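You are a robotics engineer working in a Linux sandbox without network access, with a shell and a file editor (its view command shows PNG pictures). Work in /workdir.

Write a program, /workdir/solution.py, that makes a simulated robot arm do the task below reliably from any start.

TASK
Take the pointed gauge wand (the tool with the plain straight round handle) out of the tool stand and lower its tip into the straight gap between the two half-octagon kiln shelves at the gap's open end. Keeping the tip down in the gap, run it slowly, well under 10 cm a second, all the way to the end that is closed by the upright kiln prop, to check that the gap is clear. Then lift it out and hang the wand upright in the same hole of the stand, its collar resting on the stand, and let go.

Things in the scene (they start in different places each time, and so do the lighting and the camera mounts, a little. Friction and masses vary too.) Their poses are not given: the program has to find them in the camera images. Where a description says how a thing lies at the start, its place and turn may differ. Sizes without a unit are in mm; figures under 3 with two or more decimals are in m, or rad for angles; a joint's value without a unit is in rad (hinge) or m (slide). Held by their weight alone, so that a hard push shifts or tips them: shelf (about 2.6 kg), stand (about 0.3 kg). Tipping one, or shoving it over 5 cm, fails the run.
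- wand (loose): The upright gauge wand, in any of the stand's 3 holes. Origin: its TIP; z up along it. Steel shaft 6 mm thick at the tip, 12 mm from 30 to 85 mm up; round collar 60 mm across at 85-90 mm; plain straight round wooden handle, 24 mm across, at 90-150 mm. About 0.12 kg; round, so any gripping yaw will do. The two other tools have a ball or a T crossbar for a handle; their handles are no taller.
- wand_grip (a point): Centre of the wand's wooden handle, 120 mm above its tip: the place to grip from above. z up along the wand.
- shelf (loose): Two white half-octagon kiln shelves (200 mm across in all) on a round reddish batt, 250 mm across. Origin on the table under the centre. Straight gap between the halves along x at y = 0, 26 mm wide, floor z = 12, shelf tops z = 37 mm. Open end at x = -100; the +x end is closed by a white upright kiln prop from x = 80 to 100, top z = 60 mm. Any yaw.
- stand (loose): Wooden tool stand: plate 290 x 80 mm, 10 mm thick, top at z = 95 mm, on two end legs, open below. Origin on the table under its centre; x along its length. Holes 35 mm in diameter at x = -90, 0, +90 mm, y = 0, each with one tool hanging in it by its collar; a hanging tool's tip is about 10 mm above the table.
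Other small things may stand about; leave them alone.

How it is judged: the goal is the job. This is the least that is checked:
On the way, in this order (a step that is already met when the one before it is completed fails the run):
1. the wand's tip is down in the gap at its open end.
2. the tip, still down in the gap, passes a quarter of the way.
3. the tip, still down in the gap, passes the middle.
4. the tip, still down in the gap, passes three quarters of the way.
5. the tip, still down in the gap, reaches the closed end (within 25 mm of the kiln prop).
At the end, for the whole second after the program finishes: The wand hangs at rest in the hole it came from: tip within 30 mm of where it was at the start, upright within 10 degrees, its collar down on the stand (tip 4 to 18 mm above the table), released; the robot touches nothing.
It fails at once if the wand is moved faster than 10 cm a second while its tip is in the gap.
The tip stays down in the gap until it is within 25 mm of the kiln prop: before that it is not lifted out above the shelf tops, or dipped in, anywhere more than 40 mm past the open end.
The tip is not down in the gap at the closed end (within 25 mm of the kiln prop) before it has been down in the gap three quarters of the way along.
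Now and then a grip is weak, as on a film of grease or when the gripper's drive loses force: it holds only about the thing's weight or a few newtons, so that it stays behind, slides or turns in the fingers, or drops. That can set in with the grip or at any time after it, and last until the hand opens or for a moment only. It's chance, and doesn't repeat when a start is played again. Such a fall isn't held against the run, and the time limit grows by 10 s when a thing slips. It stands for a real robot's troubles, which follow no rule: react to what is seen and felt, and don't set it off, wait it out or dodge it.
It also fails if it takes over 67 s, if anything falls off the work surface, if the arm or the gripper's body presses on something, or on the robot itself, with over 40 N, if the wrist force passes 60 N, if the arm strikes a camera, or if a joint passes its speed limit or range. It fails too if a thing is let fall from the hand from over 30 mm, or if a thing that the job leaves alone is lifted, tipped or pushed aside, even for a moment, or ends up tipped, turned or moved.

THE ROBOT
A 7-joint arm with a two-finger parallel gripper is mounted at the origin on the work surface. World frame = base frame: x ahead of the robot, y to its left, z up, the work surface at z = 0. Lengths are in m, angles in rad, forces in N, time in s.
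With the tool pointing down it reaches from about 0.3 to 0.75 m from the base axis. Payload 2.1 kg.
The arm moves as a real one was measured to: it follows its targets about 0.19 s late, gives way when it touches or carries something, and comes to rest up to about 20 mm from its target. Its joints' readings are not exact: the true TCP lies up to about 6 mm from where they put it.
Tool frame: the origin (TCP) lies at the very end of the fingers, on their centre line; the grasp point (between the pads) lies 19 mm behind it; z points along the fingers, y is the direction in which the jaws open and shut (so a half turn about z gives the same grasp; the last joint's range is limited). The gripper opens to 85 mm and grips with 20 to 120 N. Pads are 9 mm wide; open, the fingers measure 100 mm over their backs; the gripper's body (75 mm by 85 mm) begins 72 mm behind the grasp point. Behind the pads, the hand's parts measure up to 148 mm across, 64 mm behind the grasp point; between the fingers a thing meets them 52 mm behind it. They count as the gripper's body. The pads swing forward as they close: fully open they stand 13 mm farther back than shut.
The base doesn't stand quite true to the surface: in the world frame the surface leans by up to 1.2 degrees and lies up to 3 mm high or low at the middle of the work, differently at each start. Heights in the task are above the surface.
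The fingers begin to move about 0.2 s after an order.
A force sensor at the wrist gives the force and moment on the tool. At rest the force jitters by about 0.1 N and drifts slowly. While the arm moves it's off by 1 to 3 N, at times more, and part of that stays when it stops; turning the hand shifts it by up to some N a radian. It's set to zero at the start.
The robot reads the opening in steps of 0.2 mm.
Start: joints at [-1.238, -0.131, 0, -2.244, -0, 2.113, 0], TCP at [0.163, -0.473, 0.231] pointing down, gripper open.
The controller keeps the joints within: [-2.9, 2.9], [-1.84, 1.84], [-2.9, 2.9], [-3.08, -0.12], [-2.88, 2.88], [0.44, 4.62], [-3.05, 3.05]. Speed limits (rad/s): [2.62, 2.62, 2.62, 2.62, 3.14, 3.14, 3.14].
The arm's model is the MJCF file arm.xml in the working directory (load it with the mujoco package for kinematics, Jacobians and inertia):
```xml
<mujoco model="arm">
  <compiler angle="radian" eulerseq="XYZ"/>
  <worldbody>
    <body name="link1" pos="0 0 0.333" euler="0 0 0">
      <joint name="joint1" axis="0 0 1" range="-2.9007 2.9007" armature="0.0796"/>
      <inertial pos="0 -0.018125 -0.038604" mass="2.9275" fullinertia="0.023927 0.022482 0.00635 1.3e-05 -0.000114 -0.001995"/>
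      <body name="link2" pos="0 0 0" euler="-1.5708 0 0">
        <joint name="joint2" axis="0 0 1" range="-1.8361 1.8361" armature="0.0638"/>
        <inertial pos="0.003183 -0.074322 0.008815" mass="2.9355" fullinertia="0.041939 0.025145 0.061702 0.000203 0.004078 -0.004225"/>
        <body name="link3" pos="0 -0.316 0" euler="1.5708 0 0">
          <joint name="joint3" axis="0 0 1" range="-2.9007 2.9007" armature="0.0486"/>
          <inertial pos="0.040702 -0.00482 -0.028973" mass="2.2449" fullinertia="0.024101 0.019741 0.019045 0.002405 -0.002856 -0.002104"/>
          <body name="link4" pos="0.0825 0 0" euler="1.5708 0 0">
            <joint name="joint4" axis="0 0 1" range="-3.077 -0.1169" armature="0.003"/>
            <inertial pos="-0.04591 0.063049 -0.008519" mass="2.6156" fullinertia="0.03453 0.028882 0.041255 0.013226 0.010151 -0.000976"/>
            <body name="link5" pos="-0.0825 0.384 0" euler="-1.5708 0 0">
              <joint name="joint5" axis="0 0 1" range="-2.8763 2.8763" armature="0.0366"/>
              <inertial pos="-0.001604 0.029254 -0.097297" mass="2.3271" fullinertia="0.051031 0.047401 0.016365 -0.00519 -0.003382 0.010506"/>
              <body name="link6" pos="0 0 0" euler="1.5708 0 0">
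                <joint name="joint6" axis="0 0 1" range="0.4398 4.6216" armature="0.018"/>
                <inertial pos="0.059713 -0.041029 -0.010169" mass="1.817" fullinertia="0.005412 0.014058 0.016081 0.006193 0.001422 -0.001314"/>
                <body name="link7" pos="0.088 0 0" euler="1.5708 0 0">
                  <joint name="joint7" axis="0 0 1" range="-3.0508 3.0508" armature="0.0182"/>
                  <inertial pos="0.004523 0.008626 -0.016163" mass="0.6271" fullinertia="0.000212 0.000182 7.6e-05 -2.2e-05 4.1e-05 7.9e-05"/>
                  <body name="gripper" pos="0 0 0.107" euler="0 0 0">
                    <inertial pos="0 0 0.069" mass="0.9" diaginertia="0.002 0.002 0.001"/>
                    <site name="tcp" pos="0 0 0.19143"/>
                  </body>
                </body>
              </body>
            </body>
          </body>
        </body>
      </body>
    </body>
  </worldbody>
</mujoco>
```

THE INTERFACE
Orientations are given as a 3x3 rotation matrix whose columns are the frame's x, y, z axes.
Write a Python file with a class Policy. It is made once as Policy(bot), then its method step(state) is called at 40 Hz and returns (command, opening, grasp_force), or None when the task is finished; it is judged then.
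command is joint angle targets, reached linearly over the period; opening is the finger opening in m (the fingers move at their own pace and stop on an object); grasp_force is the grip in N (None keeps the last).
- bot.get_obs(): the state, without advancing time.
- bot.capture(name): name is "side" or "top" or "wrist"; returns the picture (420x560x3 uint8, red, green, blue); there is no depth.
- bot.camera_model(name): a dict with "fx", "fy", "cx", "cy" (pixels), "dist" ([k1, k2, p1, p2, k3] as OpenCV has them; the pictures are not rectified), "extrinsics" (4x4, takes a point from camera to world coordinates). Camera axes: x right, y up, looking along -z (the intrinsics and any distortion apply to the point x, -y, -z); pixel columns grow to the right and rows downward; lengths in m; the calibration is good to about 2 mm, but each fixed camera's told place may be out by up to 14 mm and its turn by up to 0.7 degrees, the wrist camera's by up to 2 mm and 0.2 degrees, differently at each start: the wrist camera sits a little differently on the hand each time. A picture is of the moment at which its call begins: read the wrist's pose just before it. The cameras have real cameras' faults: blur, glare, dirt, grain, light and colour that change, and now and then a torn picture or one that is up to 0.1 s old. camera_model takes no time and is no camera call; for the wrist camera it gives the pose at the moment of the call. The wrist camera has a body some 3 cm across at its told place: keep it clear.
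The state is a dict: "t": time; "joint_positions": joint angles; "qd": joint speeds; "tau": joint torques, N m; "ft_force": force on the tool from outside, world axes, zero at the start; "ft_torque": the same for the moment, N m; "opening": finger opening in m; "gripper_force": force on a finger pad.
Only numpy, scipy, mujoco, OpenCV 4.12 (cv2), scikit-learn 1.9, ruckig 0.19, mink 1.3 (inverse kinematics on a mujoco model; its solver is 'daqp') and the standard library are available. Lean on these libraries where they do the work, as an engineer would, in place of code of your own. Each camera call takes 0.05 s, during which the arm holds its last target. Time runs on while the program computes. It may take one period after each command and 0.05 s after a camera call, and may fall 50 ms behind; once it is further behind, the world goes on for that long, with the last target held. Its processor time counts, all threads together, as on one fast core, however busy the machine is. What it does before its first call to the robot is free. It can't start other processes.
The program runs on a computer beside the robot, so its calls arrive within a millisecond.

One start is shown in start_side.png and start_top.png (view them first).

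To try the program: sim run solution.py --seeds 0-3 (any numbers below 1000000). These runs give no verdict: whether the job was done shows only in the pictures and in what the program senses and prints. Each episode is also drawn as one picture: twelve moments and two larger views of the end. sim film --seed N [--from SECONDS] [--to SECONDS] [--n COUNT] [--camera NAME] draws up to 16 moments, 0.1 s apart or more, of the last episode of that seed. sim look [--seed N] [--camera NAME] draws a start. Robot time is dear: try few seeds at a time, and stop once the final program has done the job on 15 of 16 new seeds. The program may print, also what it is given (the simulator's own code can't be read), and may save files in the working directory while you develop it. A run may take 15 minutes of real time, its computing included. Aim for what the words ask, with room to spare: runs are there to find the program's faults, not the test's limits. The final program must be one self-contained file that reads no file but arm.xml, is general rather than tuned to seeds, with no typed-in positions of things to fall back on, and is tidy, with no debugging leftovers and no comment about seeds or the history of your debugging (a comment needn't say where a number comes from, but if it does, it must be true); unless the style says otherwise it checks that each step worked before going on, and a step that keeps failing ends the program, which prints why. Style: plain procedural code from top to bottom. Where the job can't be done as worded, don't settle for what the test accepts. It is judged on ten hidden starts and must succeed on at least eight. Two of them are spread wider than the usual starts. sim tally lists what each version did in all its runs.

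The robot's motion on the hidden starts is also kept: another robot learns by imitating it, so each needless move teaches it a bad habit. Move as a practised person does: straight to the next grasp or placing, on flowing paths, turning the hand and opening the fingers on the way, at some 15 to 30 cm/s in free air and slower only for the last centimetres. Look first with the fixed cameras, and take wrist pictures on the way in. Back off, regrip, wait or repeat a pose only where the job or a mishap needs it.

View /workdir/start_side.png

View /workdir/start_top.png

```bash
cd /workdir; ls -la; sim --help; sim run --help; sim look --help; sim film --help; nproc; python -V
```

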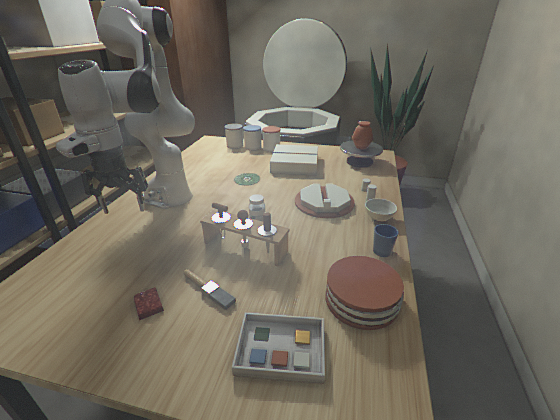

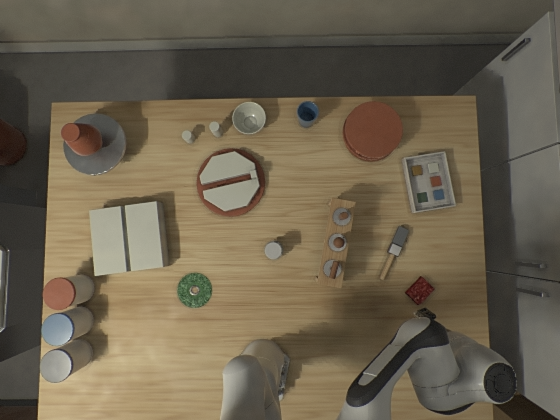

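```text
total 656
drwxr-xr-x  3 agent agent   4096 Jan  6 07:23 .
drwxr-xr-x 23 root  root    4096 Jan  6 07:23 ..
-rw-r--r--  1 agent agent   2522 Jan  1  1970 arm.xml
drwxr-xr-x  2 agent agent   4096 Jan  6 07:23 pics
-rw-r--r--  1 agent agent 366489 Jan  1  1970 start_side.png
-rw-r--r--  1 agent agent 284122 Jan  1  1970 start_top.png
usage: sim [-h] {run,look,film,tally} ...

positional arguments:
  {run,look,film,tally}

options:
  -h, --help            show this help message and exit
usage: sim run [-h] [--seeds SEEDS] [--film] program

positional arguments:
  program

options:
  -h, --help     show this help message and exit
  --seeds SEEDS
  --film
usage: sim look [-h] [--seed SEED] [--camera CAMERA]

options:
  -h, --help       show this help message and exit
  --seed SEED
  --camera CAMERA
usage: sim film [-h] [--seed SEED] [--from START] [--to STOP] [--n N]
                [--camera CAMERA]

options:
  -h, --help       show this help message and exit
  --seed SEED
  --from START
  --to STOP
  --n N
  --camera CAMERA
4
Python 3.13.15
```

```bash
cd /workdir; mkdir -p dev data; cat > dev/cap.py <<'E'
import numpy as np, pickle, time, os, glob
class Policy:
    def __init__(s,bot):
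        s.bot=bot
    def step(s,st):
        b=s.bot
        d={'st':st}
        for n in ['top','side','wrist']:
            d[n+'_m']=b.camera_model(n)
            d[n]=[b.capture(n) for i in range(3)]
        k=len(glob.glob('/workdir/data/cap*.pkl'))
        pickle.dump(d,open('/workdir/data/cap%03d.pkl'%k,'wb'))
        if k<2: print(st,[d[n+'_m'] for n in ['top','side','wrist']])
        return None
E
time sim run dev/cap.py --seeds 0-1; ls data pics; sim look --seed 2; sim tally
```

```text
seed 0: ran (1.75 s)
  peaks (forces smoothed over 0.04 s; joint_speed as a share of its limit): {'wrist_N': 0.05, 'joint_speed': 0.0}
  printed:
    {'t': 0.0, 'joint_positions': array([-1.23800105e+00, -1.26509399e-01,  2.28675416e-06, -2.24358899e+00,
           -2.09193397e-07,  2.11271350e+00,  2.17637352e-06]), 'qd': array([-0.00302647, -0.00099643, -0.00219375, -0.00080109,  0.00135007,
            0.00456063,  0.00135118]), 'tau': array([-9.64732755e-02, -2.67659313e+01, -2.15479616e-01,  2.36102116e+01,
            6.84488273e-01,  2.53050897e+00, -7.08683613e-03]), 'ft_force': array([0., 0., 0.]), 'ft_torque': array([-0.00351403, -0.00227301, -0.00528566]), 'gripper_force': 0.0, 'opening': 0.085424} [{'fx': 343.6125, 'fy': 343.0525, 'cx': 283.945, 'cy': 212.02875, 'dist': array([-5.397e-02,  6.045e-02, -7.000e-05,  4.300e-04, -1.970e-02]), 'extrinsics': array([[-0.01303643,  0.99601088, -0.08827444,  0.40788413],
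           [-0.99986856, -0.013836  , -0.00845195, -0.10766642],
           [-0.0096396 ,  0.08815265,  0.99606033,  1.24249951],
           [ 0.        ,  0.        ,  0.        ,  1.        ]])}, {'fx': 320.88875, 'fy': 320.94125, 'cx': 280.62, 'cy': 202.71, 'dist': array([-3.283e-02,  3.659e-02, -2.300e-04,  3.000e-05, -1.260e-02]), 'extrinsics': array([[ 0.96811376, -0.12809189,  0.21528635,  0.74830627],
           [ 0.25042582,  0.47244513, -0.84503403, -1.05720689],
           [ 0.00653102,  0.87200233,  0.48945815,  0.66091405],
           [ 0.        ,  0.        ,  0.        ,  1.        ]])}, {'fx': 203.46128500823727, 'fy': 203.28830313014828, 'cx': 281.88714991762765, 'cy': 206.31021416803952, 'dist': array([0., 0., 0., 0., 0.]), 'extrinsics': array([[ 9.44850795e-01, -3.13664336e-01, -9.41894839e-02,
             1.55418075e-01],
           [ 3.27501025e-01,  9.05132907e-01,  2.71067334e-01,
            -3.87524254e-01],
           [ 2.29846201e-04, -2.86965339e-01,  9.57940938e-01,
             4.00870292e-01],
           [ 0.00000000e+00,  0.00000000e+00,  0.00000000e+00,
             1.00000000e+00]])}]
seed 1: ran (1.75 s)
  peaks (forces smoothed over 0.04 s; joint_speed as a share of its limit): {'wrist_N': 0.06, 'joint_speed': 0.0}
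  printed:
    {'t': 0.0, 'joint_positions': array([-1.23798613e+00, -1.26523942e-01,  1.90531161e-07, -2.24359306e+00,
            3.73319401e-07,  2.11271716e+00, -5.64783838e-07]), 'qd': array([-2.58934925e-03, -1.06305571e-05,  3.22564111e-03,  2.51876208e-03,
            1.81995523e-03,  2.25370471e-03,  1.19097240e-03]), 'tau': array([ 4.17740312e-01, -2.69158952e+01,  3.65527591e-01,  2.35729074e+01,
            7.03514598e-01,  2.52120043e+00, -7.29757897e-03]), 'ft_force': array([0., 0., 0.]), 'ft_torque': array([ 0.00521595, -0.01193385,  0.00353075]), 'gripper_force': 0.0, 'opening': 0.085424} [{'fx': 343.6125, 'fy': 343.0525, 'cx': 283.945, 'cy': 212.02875, 'dist': array([-5.397e-02,  6.045e-02, -7.000e-05,  4.300e-04, -1.970e-02]), 'extrinsics': array([[-0.01994998,  0.99639757, -0.082425  ,  0.40085267],
           [-0.99977977, -0.02041863, -0.00484661, -0.07886543],
           [-0.00651215,  0.08231016,  0.99658549,  1.25630416],
           [ 0.        ,  0.        ,  0.        ,  1.        ]])}, {'fx': 320.88875, 'fy': 320.94125, 'cx': 280.62, 'cy': 202.71, 'dist': array([-3.283e-02,  3.659e-02, -2.300e-04,  3.000e-05, -1.260e-02]), 'extrinsics': array([[ 0.97228499, -0.08107945,  0.21928981,  0.75918108],
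           [ 0.22961094,  0.50787216, -0.83026784, -1.03554241],
           [-0.04405352,  0.8576083 ,  0.5124132 ,  0.68113804],
           [ 0.        ,  0.        ,  0.        ,  1.        ]])}, {'fx': 203.46128500823727, 'fy': 203.28830313014828, 'cx': 281.88714991762765, 'cy': 206.31021416803952, 'dist': array([0., 0., 0., 0., 0.]), 'extrinsics': array([[ 9.44846465e-01, -3.13675036e-01, -9.41972887e-02,
             1.55422785e-01],
           [ 3.27513518e-01,  9.05125163e-01,  2.71078097e-01,
            -3.87520603e-01],
           [ 2.29904368e-04, -2.86978067e-01,  9.57937125e-01,
             4.00873904e-01],
           [ 0.00000000e+00,  0.00000000e+00,  0.00000000e+00,
             1.00000000e+00]])}]
2 run
data:
cap000.pkl
cap001.pkl

pics:
picture: /workdir/pics/look_1.png
version 1, dev/cap.py: 2 runs, on seeds 0-1; peak wrist force 0 N, highest fall 0 mm, largest shift of a thing to be left alone 0 mm
The program as it stands hasn't run.

real	0m16.180s
user	0m0.065s
sys	0m0.008s
```

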